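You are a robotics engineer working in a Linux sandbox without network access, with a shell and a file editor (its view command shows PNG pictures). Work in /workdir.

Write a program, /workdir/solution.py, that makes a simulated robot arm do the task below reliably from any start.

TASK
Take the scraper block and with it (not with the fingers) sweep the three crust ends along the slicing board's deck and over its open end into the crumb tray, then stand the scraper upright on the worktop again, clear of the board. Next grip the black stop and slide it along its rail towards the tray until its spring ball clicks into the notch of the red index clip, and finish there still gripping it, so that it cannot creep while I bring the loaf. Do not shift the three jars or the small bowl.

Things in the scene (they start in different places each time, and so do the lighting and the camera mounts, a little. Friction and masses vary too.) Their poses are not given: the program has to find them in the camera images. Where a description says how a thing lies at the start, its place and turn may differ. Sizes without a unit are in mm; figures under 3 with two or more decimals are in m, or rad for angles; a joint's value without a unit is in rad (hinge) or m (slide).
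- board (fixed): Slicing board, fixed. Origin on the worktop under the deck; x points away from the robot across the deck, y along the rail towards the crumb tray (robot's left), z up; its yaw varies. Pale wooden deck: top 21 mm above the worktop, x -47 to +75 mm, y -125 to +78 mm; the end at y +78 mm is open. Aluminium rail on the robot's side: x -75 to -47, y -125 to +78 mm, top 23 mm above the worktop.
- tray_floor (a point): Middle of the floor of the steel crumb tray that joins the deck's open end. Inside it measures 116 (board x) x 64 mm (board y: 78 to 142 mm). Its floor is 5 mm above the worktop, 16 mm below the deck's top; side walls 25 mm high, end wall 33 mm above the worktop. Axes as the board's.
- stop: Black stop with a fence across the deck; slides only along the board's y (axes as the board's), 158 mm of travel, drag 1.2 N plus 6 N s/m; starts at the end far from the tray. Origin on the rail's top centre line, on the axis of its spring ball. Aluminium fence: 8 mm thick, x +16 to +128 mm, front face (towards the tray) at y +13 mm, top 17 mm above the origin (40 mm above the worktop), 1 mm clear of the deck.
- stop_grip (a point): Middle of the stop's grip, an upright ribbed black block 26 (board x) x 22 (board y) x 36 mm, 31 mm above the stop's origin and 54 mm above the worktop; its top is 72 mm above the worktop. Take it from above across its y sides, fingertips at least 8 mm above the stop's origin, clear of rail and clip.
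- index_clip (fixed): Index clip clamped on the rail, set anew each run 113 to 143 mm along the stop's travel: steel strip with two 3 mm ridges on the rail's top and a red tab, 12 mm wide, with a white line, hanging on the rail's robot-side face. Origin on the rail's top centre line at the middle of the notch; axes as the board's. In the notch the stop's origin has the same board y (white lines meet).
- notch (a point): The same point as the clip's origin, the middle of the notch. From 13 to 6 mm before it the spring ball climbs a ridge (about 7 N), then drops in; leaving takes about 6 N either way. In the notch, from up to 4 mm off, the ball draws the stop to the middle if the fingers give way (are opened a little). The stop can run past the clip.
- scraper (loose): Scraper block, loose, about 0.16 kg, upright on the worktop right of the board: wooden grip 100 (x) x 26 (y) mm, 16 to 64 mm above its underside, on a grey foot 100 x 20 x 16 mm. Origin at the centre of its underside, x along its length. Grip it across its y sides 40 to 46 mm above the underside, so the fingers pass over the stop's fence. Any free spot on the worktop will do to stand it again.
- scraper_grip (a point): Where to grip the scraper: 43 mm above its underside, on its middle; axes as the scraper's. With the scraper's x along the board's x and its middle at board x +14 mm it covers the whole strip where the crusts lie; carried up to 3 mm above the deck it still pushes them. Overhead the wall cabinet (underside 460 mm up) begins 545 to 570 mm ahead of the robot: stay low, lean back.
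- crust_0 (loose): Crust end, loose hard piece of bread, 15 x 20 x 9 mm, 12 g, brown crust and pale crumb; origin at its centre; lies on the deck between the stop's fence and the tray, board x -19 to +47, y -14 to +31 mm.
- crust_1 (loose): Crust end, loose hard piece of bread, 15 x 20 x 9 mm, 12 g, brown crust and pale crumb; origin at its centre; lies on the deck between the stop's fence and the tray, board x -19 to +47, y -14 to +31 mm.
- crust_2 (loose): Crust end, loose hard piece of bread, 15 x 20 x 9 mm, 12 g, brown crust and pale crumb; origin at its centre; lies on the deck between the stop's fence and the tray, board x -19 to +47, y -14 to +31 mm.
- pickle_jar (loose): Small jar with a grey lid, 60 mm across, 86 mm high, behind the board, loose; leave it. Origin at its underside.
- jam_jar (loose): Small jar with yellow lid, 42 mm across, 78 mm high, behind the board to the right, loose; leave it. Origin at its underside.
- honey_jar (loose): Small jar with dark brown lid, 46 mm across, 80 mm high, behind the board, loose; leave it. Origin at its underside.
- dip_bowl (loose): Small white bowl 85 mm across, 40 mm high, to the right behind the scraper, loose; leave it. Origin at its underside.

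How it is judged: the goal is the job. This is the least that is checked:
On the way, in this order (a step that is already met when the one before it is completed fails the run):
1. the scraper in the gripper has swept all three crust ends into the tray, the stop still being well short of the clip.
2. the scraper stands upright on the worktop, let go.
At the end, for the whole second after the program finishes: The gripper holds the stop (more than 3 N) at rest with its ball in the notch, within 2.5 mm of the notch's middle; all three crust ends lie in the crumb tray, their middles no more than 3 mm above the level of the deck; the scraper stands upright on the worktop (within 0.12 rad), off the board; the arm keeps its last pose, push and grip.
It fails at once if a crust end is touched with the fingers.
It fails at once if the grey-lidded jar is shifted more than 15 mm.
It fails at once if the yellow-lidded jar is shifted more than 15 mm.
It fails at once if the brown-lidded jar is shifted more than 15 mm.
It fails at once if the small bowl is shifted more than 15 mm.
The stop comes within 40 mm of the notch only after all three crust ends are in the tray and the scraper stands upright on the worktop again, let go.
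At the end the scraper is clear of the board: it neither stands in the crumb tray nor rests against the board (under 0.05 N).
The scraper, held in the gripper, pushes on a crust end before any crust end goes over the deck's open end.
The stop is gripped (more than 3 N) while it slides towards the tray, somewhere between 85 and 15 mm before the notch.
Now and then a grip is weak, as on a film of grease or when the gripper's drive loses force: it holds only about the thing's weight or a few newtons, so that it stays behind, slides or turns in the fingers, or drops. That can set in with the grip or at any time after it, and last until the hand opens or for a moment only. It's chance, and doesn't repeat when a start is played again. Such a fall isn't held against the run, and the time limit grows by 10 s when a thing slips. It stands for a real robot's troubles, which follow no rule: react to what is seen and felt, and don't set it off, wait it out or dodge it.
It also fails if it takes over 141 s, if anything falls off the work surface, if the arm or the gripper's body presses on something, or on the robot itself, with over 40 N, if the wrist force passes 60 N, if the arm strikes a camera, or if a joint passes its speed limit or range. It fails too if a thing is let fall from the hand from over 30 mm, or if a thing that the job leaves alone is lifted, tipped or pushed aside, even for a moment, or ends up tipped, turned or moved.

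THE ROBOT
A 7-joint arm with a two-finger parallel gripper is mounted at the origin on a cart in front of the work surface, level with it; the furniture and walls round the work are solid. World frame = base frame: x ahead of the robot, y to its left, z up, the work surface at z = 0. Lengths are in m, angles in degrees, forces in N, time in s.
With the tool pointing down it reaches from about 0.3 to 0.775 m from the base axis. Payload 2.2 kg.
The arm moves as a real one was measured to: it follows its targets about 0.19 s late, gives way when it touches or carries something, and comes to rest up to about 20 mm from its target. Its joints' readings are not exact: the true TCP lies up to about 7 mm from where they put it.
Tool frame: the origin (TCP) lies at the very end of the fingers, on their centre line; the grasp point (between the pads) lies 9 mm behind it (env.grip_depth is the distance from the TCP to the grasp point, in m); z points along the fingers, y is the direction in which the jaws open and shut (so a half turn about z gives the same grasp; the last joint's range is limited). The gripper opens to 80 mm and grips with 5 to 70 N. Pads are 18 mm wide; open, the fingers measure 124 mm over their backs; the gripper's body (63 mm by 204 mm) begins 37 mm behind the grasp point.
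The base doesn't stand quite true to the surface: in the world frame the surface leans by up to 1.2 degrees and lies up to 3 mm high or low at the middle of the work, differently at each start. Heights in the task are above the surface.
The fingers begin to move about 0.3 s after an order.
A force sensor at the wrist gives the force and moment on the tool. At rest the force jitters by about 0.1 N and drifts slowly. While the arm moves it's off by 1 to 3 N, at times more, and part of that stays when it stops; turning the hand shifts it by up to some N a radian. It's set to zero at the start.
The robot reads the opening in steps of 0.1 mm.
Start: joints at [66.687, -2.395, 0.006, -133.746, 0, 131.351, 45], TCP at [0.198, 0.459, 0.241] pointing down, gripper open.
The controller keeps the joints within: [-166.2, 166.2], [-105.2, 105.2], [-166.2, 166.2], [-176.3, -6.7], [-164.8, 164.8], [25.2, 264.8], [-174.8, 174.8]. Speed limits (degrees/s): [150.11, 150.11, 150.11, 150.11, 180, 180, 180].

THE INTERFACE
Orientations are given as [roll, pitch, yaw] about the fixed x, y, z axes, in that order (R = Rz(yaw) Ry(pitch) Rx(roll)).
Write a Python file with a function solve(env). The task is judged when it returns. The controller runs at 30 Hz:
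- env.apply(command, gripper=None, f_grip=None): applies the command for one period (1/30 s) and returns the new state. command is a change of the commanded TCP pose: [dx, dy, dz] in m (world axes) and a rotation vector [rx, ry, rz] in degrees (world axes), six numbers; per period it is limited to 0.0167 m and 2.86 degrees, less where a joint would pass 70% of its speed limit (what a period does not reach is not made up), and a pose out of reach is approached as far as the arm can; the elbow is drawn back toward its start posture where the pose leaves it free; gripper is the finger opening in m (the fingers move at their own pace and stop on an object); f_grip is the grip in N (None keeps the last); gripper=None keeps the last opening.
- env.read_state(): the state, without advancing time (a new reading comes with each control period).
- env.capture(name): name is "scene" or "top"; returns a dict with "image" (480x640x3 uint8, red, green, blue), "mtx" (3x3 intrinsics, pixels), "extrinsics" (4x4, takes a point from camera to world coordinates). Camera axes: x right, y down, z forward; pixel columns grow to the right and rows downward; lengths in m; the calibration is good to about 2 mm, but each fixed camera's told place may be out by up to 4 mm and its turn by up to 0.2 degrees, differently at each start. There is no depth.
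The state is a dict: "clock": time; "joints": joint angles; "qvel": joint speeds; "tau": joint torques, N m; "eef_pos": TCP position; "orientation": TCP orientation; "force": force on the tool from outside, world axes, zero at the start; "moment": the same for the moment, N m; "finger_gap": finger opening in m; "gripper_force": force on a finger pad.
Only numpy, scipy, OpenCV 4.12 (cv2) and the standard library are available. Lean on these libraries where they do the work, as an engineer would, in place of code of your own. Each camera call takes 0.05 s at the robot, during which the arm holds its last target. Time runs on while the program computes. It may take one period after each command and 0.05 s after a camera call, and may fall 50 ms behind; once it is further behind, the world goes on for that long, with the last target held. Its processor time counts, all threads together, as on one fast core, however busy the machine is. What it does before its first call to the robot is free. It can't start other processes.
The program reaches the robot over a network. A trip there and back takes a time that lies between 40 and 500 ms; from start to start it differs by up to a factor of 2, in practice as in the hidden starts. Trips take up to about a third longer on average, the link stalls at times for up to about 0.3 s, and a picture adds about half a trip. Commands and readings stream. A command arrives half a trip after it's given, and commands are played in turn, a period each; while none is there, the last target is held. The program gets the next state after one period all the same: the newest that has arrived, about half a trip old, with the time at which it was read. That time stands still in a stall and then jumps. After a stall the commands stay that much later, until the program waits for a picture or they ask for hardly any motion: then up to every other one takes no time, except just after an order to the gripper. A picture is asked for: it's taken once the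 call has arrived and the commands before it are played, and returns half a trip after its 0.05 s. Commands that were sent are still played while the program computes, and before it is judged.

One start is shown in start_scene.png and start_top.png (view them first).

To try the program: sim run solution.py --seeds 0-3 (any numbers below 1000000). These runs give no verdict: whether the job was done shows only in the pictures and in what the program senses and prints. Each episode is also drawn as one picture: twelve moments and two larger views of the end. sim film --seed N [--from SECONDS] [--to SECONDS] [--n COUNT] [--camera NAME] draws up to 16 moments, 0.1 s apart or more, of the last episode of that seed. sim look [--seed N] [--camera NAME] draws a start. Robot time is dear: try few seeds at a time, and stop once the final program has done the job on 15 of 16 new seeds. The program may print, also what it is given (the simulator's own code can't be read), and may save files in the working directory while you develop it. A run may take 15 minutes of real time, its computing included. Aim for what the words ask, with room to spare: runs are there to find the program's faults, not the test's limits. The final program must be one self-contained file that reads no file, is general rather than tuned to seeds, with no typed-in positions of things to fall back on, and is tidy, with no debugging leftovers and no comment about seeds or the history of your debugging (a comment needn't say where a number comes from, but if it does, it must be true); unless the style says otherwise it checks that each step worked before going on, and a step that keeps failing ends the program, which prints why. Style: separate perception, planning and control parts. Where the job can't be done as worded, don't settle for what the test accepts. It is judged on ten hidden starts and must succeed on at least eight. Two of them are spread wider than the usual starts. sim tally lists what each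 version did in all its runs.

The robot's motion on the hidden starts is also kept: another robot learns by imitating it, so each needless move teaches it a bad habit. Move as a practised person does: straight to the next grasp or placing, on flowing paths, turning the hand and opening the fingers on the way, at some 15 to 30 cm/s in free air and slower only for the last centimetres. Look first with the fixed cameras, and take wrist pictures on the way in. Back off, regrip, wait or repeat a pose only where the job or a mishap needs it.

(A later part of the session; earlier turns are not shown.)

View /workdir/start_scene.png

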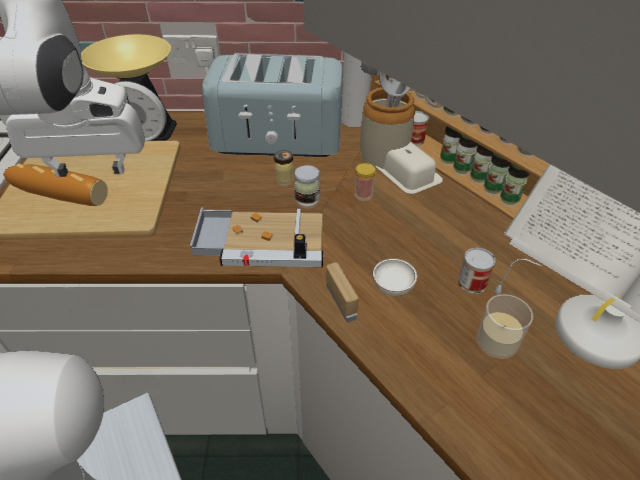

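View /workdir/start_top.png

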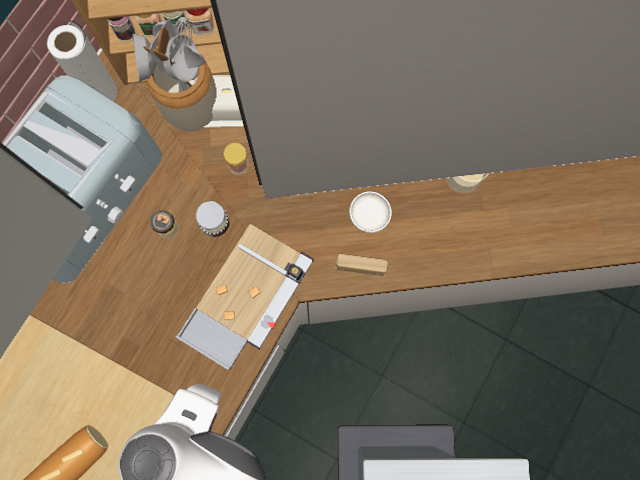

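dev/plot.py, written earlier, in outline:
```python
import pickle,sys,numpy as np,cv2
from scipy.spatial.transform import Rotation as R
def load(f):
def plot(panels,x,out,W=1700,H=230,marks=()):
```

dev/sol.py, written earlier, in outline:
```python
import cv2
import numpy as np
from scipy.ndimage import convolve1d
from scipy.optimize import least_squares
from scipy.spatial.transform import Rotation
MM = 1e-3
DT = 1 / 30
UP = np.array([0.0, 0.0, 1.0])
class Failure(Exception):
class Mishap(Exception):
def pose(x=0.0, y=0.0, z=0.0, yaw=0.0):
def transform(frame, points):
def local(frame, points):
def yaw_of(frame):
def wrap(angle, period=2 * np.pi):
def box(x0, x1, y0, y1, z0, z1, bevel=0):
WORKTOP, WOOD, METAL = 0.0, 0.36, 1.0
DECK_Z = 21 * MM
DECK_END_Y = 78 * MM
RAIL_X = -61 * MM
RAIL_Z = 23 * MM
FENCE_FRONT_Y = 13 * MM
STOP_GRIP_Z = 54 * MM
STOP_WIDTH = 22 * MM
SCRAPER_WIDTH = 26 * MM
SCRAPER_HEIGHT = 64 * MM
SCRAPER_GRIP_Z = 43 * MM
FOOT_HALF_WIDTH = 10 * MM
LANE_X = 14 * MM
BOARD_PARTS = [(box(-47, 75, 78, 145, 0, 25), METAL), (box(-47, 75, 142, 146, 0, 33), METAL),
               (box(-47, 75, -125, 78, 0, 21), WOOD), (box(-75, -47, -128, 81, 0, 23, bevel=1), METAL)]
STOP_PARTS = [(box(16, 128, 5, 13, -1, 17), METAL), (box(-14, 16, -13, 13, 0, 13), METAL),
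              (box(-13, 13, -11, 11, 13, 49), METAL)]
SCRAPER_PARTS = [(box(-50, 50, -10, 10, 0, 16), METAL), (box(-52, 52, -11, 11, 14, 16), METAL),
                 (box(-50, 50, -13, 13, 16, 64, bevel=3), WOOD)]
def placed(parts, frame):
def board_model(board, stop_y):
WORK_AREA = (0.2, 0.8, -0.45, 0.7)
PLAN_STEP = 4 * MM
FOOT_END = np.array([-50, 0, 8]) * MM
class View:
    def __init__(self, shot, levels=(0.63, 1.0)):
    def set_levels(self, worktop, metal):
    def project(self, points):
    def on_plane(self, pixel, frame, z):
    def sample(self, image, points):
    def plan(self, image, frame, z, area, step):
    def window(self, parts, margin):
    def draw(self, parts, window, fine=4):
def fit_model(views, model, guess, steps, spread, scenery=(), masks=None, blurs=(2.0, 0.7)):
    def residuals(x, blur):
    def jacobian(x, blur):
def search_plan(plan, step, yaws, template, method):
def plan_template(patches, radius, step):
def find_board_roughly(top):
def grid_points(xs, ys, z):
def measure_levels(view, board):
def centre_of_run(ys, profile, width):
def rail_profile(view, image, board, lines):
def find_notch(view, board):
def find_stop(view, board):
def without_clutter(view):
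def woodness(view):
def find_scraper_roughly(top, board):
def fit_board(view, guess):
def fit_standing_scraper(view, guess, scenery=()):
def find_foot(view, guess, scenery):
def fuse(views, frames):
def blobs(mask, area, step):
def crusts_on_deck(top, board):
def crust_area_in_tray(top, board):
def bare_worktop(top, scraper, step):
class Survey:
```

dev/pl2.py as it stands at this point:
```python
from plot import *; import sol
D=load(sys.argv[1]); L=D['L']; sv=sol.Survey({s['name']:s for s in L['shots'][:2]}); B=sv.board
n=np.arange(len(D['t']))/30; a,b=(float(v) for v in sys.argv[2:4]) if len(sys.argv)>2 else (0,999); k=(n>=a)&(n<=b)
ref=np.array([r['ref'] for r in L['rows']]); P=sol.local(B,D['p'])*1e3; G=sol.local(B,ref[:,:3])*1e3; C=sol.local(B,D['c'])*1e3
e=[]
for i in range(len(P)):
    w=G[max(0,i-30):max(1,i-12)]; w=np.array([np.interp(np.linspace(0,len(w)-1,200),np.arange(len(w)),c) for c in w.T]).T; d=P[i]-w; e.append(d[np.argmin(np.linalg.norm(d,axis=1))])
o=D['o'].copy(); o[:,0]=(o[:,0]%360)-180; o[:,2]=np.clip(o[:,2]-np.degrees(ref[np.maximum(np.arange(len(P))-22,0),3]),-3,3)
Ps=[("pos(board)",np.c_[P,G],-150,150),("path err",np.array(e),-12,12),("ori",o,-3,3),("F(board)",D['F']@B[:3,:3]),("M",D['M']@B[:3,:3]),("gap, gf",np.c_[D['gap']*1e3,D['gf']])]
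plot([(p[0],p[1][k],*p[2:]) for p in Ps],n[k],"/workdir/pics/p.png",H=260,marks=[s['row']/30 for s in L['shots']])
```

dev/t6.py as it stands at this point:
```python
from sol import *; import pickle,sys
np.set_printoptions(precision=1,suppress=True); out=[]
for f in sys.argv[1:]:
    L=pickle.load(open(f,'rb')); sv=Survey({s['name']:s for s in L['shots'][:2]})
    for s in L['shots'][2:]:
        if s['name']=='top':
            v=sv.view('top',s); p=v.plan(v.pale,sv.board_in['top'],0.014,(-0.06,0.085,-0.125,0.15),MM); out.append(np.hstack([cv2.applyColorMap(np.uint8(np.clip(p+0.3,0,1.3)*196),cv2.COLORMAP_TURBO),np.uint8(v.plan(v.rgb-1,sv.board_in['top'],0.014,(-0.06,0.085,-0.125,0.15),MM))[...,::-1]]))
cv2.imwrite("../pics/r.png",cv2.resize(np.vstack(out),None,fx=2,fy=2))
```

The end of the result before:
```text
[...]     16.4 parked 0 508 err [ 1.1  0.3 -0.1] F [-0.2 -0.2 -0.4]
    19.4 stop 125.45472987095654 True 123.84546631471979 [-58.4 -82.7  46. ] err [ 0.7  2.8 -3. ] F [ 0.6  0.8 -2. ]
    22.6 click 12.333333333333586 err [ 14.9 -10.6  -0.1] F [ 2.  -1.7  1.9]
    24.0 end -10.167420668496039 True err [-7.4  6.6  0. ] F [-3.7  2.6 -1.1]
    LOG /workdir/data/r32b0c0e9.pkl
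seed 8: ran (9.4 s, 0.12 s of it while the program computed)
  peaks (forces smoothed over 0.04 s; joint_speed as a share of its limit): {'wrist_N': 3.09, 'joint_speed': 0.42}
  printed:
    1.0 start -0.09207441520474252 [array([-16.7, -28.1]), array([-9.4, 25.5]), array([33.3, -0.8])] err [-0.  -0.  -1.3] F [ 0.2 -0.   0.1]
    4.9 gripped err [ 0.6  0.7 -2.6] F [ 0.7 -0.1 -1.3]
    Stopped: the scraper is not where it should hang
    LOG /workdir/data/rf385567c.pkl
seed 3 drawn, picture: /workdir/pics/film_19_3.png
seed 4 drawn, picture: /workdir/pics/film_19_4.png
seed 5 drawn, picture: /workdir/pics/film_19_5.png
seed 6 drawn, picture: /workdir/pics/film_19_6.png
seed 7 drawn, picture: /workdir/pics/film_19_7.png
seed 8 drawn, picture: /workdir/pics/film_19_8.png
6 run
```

```bash
cd /workdir/dev; cat > a7.py <<'E'
from plot import *; import sol
np.set_printoptions(precision=1,suppress=True,linewidth=170)
for f in sys.argv[1:]:
    D=load(f); L=D['L']; sv=sol.Survey({s['name']:s for s in L['shots'][:2]}); B=sv.board
    s=[s for s in L['shots'] if s['name']=='scene' and abs(s['state']['finger_gap']-0.022)<0.002][0]
    way=sv.scene_notch_y-sol.find_stop(sv.view('scene',s),sv.board_in['scene']); n=sol.local(B,s['state']['eef_pos'])[1]+way
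    ref=np.array([r['ref'] for r in L['rows']]); y=lambda p:(sol.local(B,p)[:,1]-n)*1e3
    P,G,C=y(D['p']),y(ref[:,:3]),y(D['c']); F=D['F']@B[:3,:3]; print(f)
    k=np.argmax((P>-11)&(np.arange(len(P))>s['row']))
    for i in list(range(k-48,k-6,6))+list(range(k-6,min(k+16,len(P)))): print(f"{i} t={D['t'][i]:.2f} p={P[i]:.1f} goal={G[i]:.1f} cmd={C[i]:.1f} F={F[i]}")
E
python3 a7.py ../data/rdfea280c.pkl ../data/r4f6c36d5.pkl ../data/r2e3ef651.pkl; python3 pl2.py ../data/rf385567c.pkl; cd ..; sim film --seed 8 --from 4.8 --to 9.3 --n 12 --camera scene
```

View /workdir/pics/p.png

View /workdir/pics/film_19_8.png

```text
../data/rdfea280c.pkl
469 t=18.58 p=-73.8 goal=-18.0 cmd=-13.1 F=[-0.8 -1.1  0.3]
475 t=18.81 p=-46.1 goal=-10.0 cmd=-5.2 F=[-1.2 -1.9  0.5]
481 t=18.96 p=-29.9 goal=-2.0 cmd=2.8 F=[-0.9 -1.5  1.7]
487 t=19.20 p=-15.5 goal=2.9 cmd=7.6 F=[-0.9 -8.6  0.4]
493 t=19.39 p=-15.3 goal=3.9 cmd=8.6 F=[ 0.  -6.2  1.2]
499 t=19.57 p=-15.1 goal=5.3 cmd=10.1 F=[ 0.  -9.5  1.1]
505 t=19.77 p=-15.1 goal=6.7 cmd=11.5 F=[ -0.  -10.2   1. ]
511 t=20.00 p=-15.1 goal=8.1 cmd=12.9 F=[ 0.1 -9.5  1.4]
512 t=20.03 p=-14.9 goal=8.4 cmd=13.1 F=[ -0.  -10.1   1.4]
513 t=20.07 p=-14.4 goal=8.6 cmd=13.4 F=[-0.2 -9.   1.7]
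514 t=20.09 p=-13.9 goal=8.8 cmd=13.6 F=[-0.4 -8.9  1.4]
515 t=20.12 p=-13.1 goal=9.1 cmd=13.8 F=[-0.2 -7.5  1.4]
516 t=20.16 p=-11.9 goal=9.3 cmd=14.1 F=[-0.2 -6.9  2.4]
517 t=20.19 p=-10.4 goal=9.5 cmd=14.3 F=[-0.5 -5.4  2.1]
518 t=20.24 p=-7.6 goal=9.8 cmd=14.5 F=[-0.3 -2.9  2.3]
519 t=20.27 p=-5.1 goal=9.6 cmd=13.4 F=[-0.9 -1.4  3. ]
520 t=20.31 p=-2.2 goal=9.1 cmd=11.8 F=[-0.9 -6.7  1.8]
521 t=20.33 p=-0.7 goal=7.9 cmd=9.5 F=[-0.1 -5.4  1. ]
522 t=20.37 p=0.6 goal=5.9 cmd=6.8 F=[-0.3 -4.6  1.3]
523 t=20.40 p=1.5 goal=3.7 cmd=4.0 F=[-0.  -4.2  1.5]
524 t=20.43 p=2.1 goal=1.8 cmd=1.7 F=[ 0.  -3.6  1.3]
525 t=20.45 p=2.3 goal=0.6 cmd=0.3 F=[ 0.  -3.5  1.7]
526 t=20.48 p=2.6 goal=0.1 cmd=-0.4 F=[-0.3 -3.3  1.9]
527 t=20.52 p=3.0 goal=0.0 cmd=-0.5 F=[-0.1 -2.9  1.7]
528 t=20.55 p=3.3 goal=0.0 cmd=-0.6 F=[-0.5 -2.9  1.7]
529 t=20.61 p=3.9 goal=0.0 cmd=-0.6 F=[-0.4 -2.2  1.8]
530 t=20.64 p=4.4 goal=0.0 cmd=-0.7 F=[-0.4 -1.7  1.9]
531 t=20.68 p=5.0 goal=0.0 cmd=-0.7 F=[-0.6 -1.3  2. ]
532 t=20.71 p=5.6 goal=0.0 cmd=-0.7 F=[-1.  -0.8  2.2]
../data/r4f6c36d5.pkl
467 t=19.57 p=-122.2 goal=-75.3 cmd=-68.2 F=[ 0.2  0.4 -0.9]
473 t=19.77 p=-121.6 goal=-51.3 cmd=-44.5 F=[ 0.7 -2.2 -0.1]
479 t=19.96 p=-115.8 goal=-28.7 cmd=-22.2 F=[ 0.9 -1.8 -0.4]
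485 t=20.11 p=-101.9 goal=-17.8 cmd=-11.9 F=[ 0.2 -2.8 -1.5]
491 t=20.35 p=-70.5 goal=-9.8 cmd=-3.9 F=[ 0.6 -1.5 -1.3]
497 t=20.57 p=-42.9 goal=-1.8 cmd=4.0 F=[-0.2 -2.1 -0.6]
503 t=20.78 p=-22.9 goal=2.9 cmd=8.4 F=[-0.1 -1.1 -0.8]
509 t=20.94 p=-15.5 goal=3.9 cmd=9.5 F=[ 1.3 -1.6 -0.4]
510 t=20.98 p=-14.4 goal=4.2 cmd=9.7 F=[ 1.3 -1.5 -1.1]
511 t=20.98 p=-14.4 goal=4.4 cmd=10.0 F=[ 1.3 -1.5 -1.1]
512 t=21.01 p=-13.4 goal=4.6 cmd=10.2 F=[ 1.2 -1.4 -1. ]
513 t=21.04 p=-12.3 goal=4.9 cmd=10.4 F=[ 1.1 -1.1 -1.1]
514 t=21.07 p=-11.2 goal=5.1 cmd=10.7 F=[ 0.9 -1.5 -0.9]
515 t=21.11 p=-10.7 goal=5.3 cmd=10.9 F=[ 1.5 -5.8 -2.8]
516 t=21.14 p=-10.8 goal=5.6 cmd=11.2 F=[ 1.6 -4.7 -1.5]
517 t=21.22 p=-10.7 goal=5.8 cmd=11.4 F=[ 1.6 -6.  -1.5]
518 t=21.25 p=-10.7 goal=6.0 cmd=11.6 F=[ 1.4 -6.7 -1.7]
519 t=21.28 p=-10.6 goal=6.3 cmd=11.9 F=[ 1.3 -7.  -1.4]
520 t=21.32 p=-10.6 goal=6.5 cmd=12.1 F=[ 1.5 -7.5 -1.6]
521 t=21.35 p=-10.6 goal=6.7 cmd=12.3 F=[ 1.3 -7.7 -1.6]
522 t=21.40 p=-10.6 goal=7.0 cmd=12.6 F=[ 1.2 -8.1 -1.4]
523 t=21.43 p=-10.6 goal=7.2 cmd=12.8 F=[ 1.4 -8.1 -1.5]
524 t=21.47 p=-10.6 goal=7.4 cmd=13.0 F=[ 1.4 -8.  -1.5]
525 t=21.50 p=-10.6 goal=7.7 cmd=13.3 F=[ 1.3 -8.2 -1.5]
526 t=21.53 p=-10.6 goal=7.9 cmd=13.5 F=[ 1.2 -8.3 -1.6]
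527 t=21.56 p=-10.5 goal=8.1 cmd=13.7 F=[ 1.4 -8.3 -1.5]
528 t=21.57 p=-10.6 goal=8.4 cmd=14.0 F=[ 1.4 -8.4 -1.6]
529 t=21.61 p=-10.6 goal=8.6 cmd=14.2 F=[ 1.2 -8.6 -1.6]
530 t=21.64 p=-10.5 goal=8.8 cmd=14.4 F=[ 1.3 -8.7 -1.6]
../data/r2e3ef651.pkl
592 t=24.25 p=-12.5 goal=1.8 cmd=8.4 F=[ 0.  -7.7  0.6]
598 t=24.40 p=-12.4 goal=2.8 cmd=9.4 F=[ 0.1 -8.1  0.4]
604 t=24.60 p=-12.4 goal=3.8 cmd=10.3 F=[ 0.  -8.5  0.3]
610 t=24.88 p=-12.3 goal=4.8 cmd=11.3 F=[ 0.  -9.4  0.3]
616 t=25.09 p=-12.3 goal=5.8 cmd=12.3 F=[  0.1 -10.1   0.3]
622 t=25.29 p=-12.3 goal=6.8 cmd=13.2 F=[  0.3 -10.5   0.2]
628 t=25.48 p=-12.3 goal=7.8 cmd=14.2 F=[  0.2 -10.9  -0. ]
634 t=25.65 p=-12.2 goal=8.8 cmd=15.2 F=[  0.4 -11.2  -0. ]
635 t=25.68 p=-12.2 goal=9.0 cmd=15.3 F=[  0.3 -11.3  -0. ]
636 t=25.73 p=-12.2 goal=9.2 cmd=15.5 F=[  0.4 -11.4   0. ]
637 t=25.76 p=-12.1 goal=9.3 cmd=15.7 F=[ -0.1 -10.6   0.4]
638 t=25.79 p=-11.8 goal=9.5 cmd=15.8 F=[ 0.1 -9.7  0.2]
639 t=25.82 p=-11.3 goal=9.7 cmd=16.0 F=[-0.1 -9.3  1.1]
640 t=25.86 p=-10.6 goal=9.8 cmd=16.1 F=[ 0.1 -8.2  1.2]
641 t=25.89 p=-9.6 goal=10.0 cmd=16.3 F=[-0.1 -7.3  1.1]
642 t=25.95 p=-7.3 goal=10.2 cmd=16.5 F=[-0.3 -5.2  2.5]
643 t=25.98 p=-5.6 goal=10.1 cmd=15.4 F=[-0.8 -3.2  2.3]
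644 t=26.02 p=-3.5 goal=9.8 cmd=13.9 F=[-1.2 -1.9  3.1]
645 t=26.05 p=-1.2 goal=9.2 cmd=11.7 F=[-1.3 -1.2  3.7]
646 t=26.08 p=1.1 goal=8.2 cmd=9.0 F=[ 0.4 -7.2 -1.3]
647 t=26.10 p=1.8 goal=6.8 cmd=6.5 F=[-0.1 -6.2  0.4]
648 t=26.13 p=2.7 goal=5.2 cmd=4.1 F=[-0.2 -5.1 -0.4]
649 t=26.17 p=3.0 goal=3.5 cmd=1.9 F=[-0.3 -4.9  0.7]
650 t=26.20 p=3.0 goal=2.1 cmd=0.0 F=[ 0.2 -4.1  0.7]
651 t=26.23 p=3.0 goal=1.0 cmd=-1.4 F=[ 0.  -4.5  0.5]
652 t=26.27 p=3.0 goal=0.4 cmd=-2.2 F=[ 0.1 -4.5  0.5]
653 t=26.30 p=3.0 goal=0.1 cmd=-2.6 F=[ 0.1 -4.4  0.6]
654 t=26.33 p=3.0 goal=-0.0 cmd=-2.7 F=[ 0.2 -4.5  0.6]
655 t=26.37 p=3.0 goal=-0.0 cmd=-2.8 F=[ 0.2 -4.4  0.6]
picture: /workdir/pics/part_0_8.png
```

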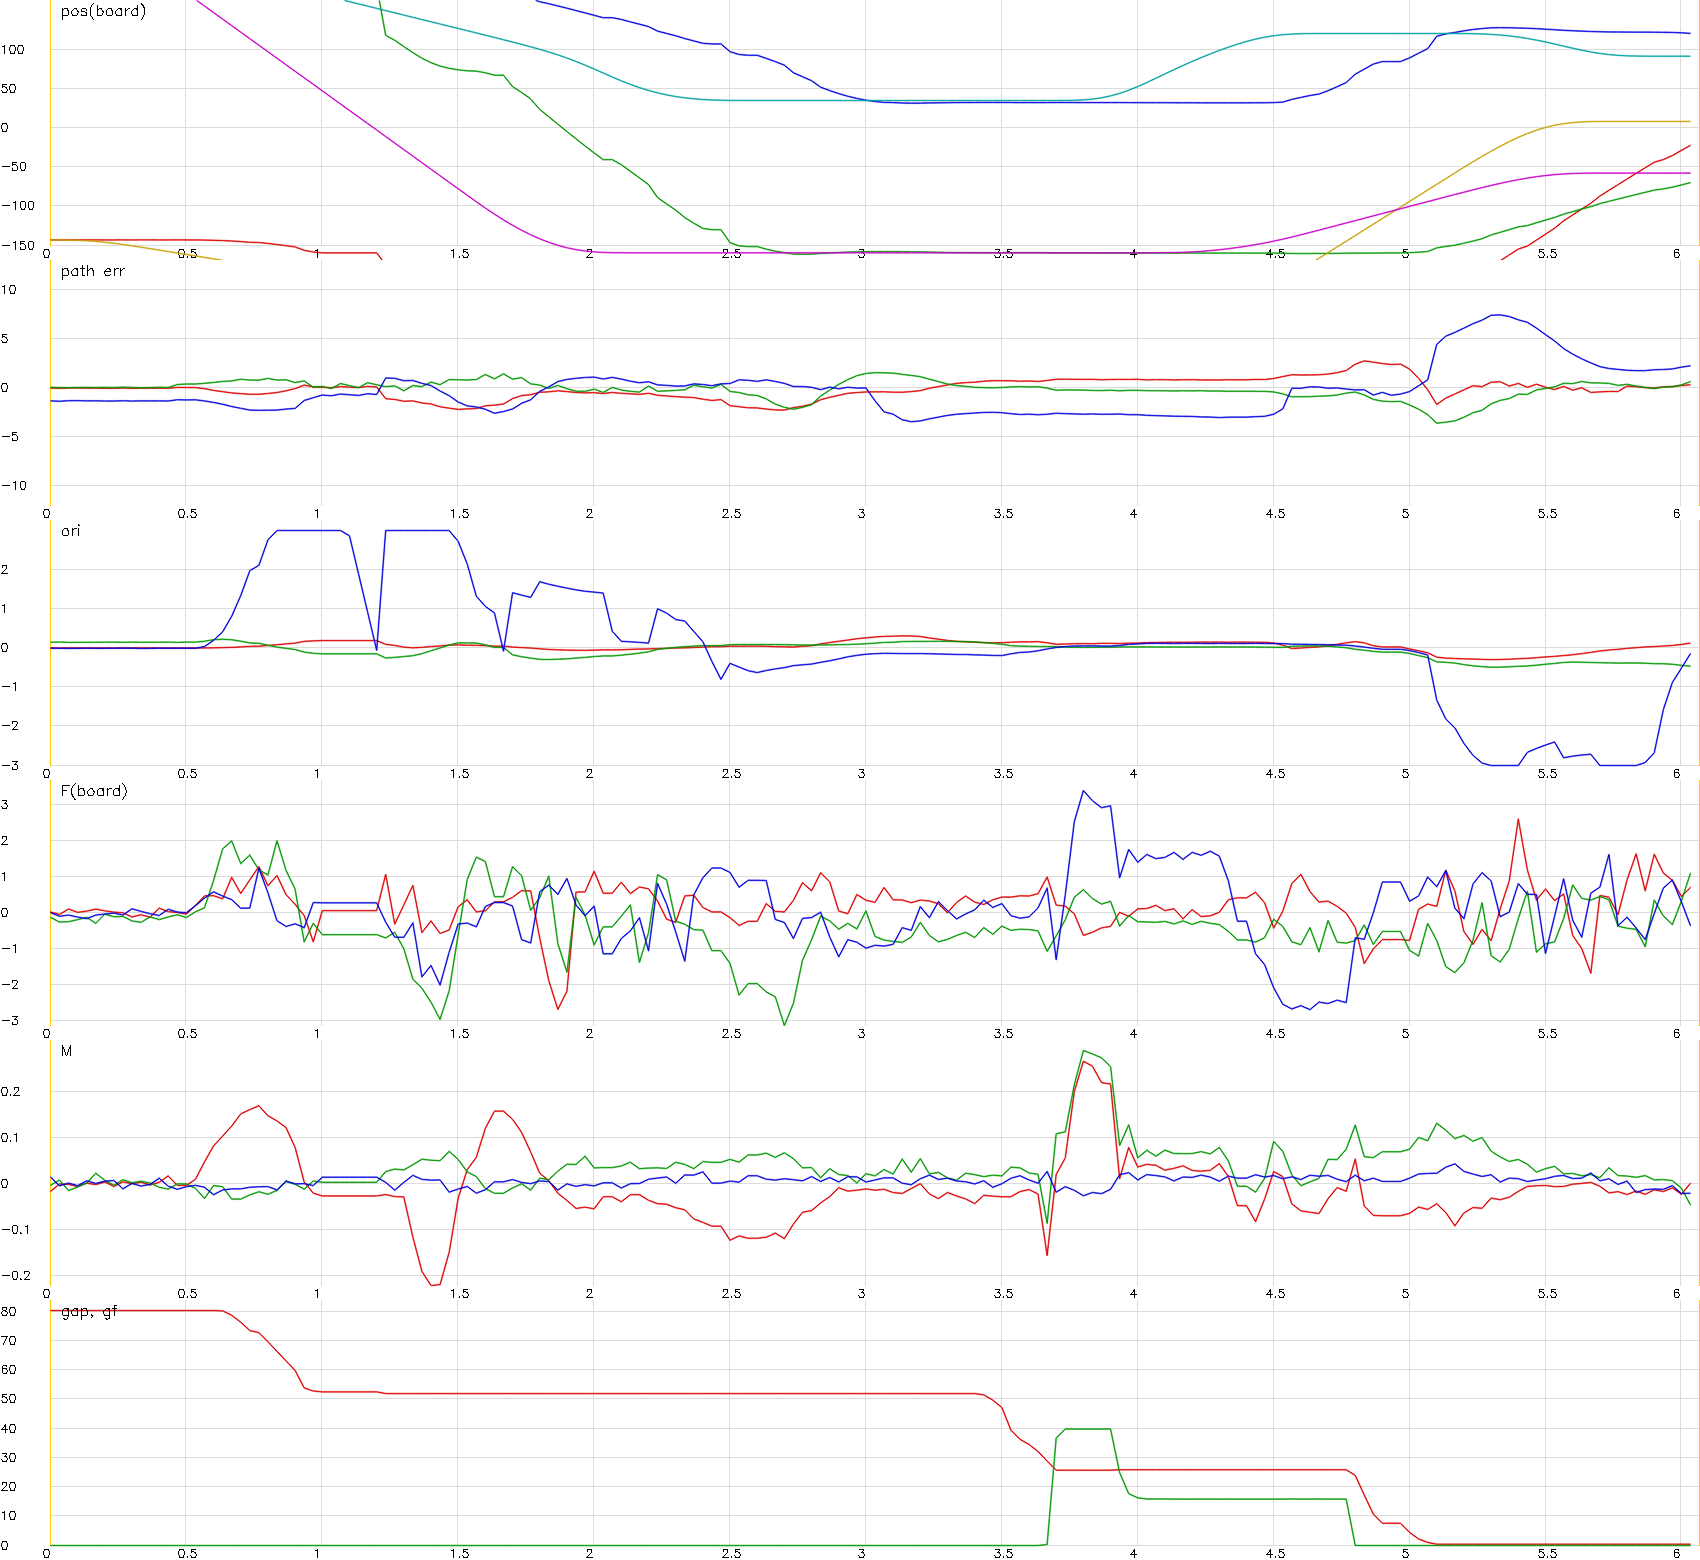

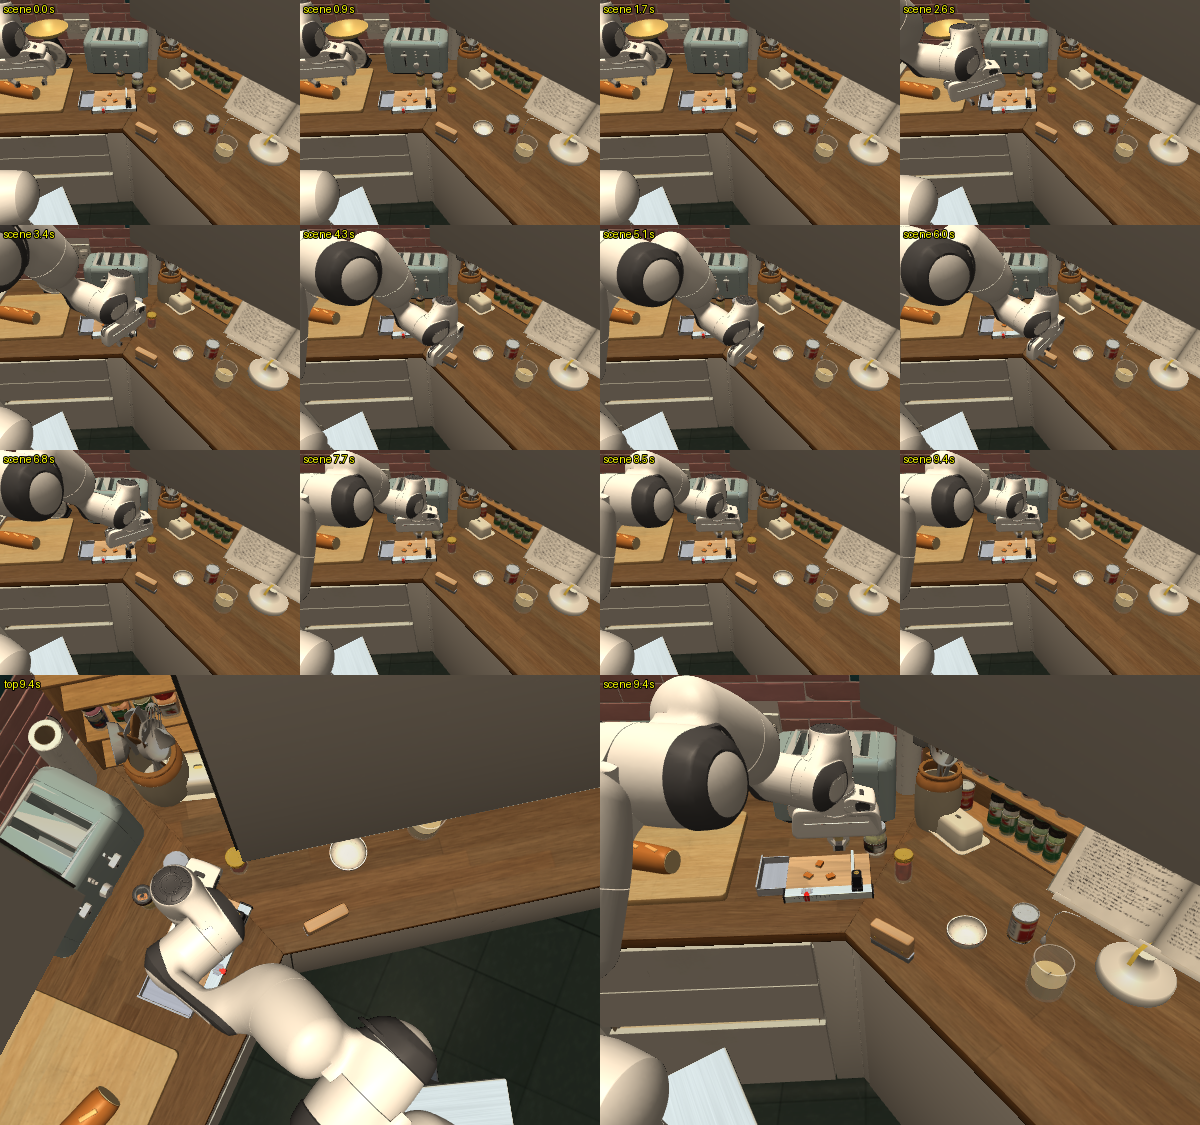

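```bash
cd /workdir/dev; cat > a8.py <<'E'
from plot import *; import sol
from scipy.optimize import least_squares
np.set_printoptions(precision=2,suppress=True,linewidth=170)
runs=[]
for f in "rdfea280c r4f6c36d5 r2e3ef651 ra323f307 r31d5b37b r2994abfa r32b0c0e9".split():
    D=load(f"../data/{f}.pkl"); L=D['L']; sv=sol.Survey({s['name']:s for s in L['shots'][:2]}); B=sv.board
    s=[s for s in L['shots'] if s['name']=='scene' and abs(s['state']['finger_gap']-0.022)<0.002][0]; r=s['row']
    way=sv.scene_notch_y-sol.find_stop(sv.view('scene',s),sv.board_in['scene']); n=sol.local(B,s['state']['eef_pos'])[1]+way
    ref=np.array([r['ref'] for r in L['rows']]); y=lambda p:(sol.local(B,p)[:,1]-n)*1e3
    P,G,C=y(D['p'])[r:],y(ref[:,:3])[r:],y(D['c'])[r:]; F=-(D['F']@B[:3,1])[r:]; t=D['t'][r:]
    k=(F>7)&(P<-8); p0=np.median(P[k]); end=L['shots'][-1]
    e=(sol.find_stop(sv.view('scene',end),sv.board_in['scene'])-sv.scene_notch_y)*1e3
    print(f,"ridge at",round(p0,1),"peak",np.sort(F[k])[-3].round(1),"way",round(way*1e3,1),"by top",round((sv.notch_y-sv.stop_y)*1e3,1),"scene0",round((sv.scene_notch_y-sol.find_stop(sv.views['scene'],sv.board_in['scene']))*1e3,1),"end cam",round(e,1),"end reading",round(y(end['state']['eef_pos'][None])[0]-p0-13,1))
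    sh=p0+13; runs.append(dict(t=t-t[0],P=P-sh,C=C-sh,G=G-sh,F=F))
pickle.dump(runs,open("ridge.pkl","wb"))
im=np.full((600,1400,3),255,np.uint8)
for v in range(-20,15): cv2.line(im,(800+v*38,0),(800+v*38,600),(220,)*3); cv2.putText(im,str(v),(795+v*38,595),0,.4,0)
for v in range(-2,13): cv2.line(im,(0,500-v*40),(1400,500-v*40),(220,)*3); cv2.putText(im,str(v),(0,500-v*40),0,.4,0)
for r,c in zip(runs,[(0,0,220),(0,150,0),(220,0,0),(0,160,200),(200,0,200),(160,160,0),(0,0,0)]): cv2.polylines(im,[np.int32(np.c_[800+r['P']*38,500-r['F']*40])],False,c,1,cv2.LINE_AA)
cv2.imwrite("../pics/r.png",im)
E
python3 a8.py
```

View /workdir/pics/r.png

View /workdir/pics/part_0_8.png

```text
rdfea280c ridge at -15.1 peak 10.5 way 122.8 by top 121.8 scene0 123.0 end cam 8.6 end reading 10.1
r4f6c36d5 ridge at -10.5 peak 10.8 way 122.2 by top 123.6 scene0 122.2 end cam 1.2 end reading -1.1
r2e3ef651 ridge at -12.3 peak 11.2 way 110.9 by top 118.7 scene0 119.3 end cam -0.8 end reading -1.1
ra323f307 ridge at -12.3 peak 10.5 way 136.0 by top 134.5 scene0 135.0 end cam -0.1 end reading -1.1
r31d5b37b ridge at -14.8 peak 11.2 way 124.6 by top 124.1 scene0 125.2 end cam 9.9 end reading 11.3
r2994abfa ridge at -14.5 peak 11.2 way 128.3 by top 126.8 scene0 128.3 end cam 10.1 end reading 11.6
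r32b0c0e9 ridge at -14.5 peak 11.0 way 125.5 by top 125.0 scene0 125.6 end cam 10.2 end reading 11.5
```

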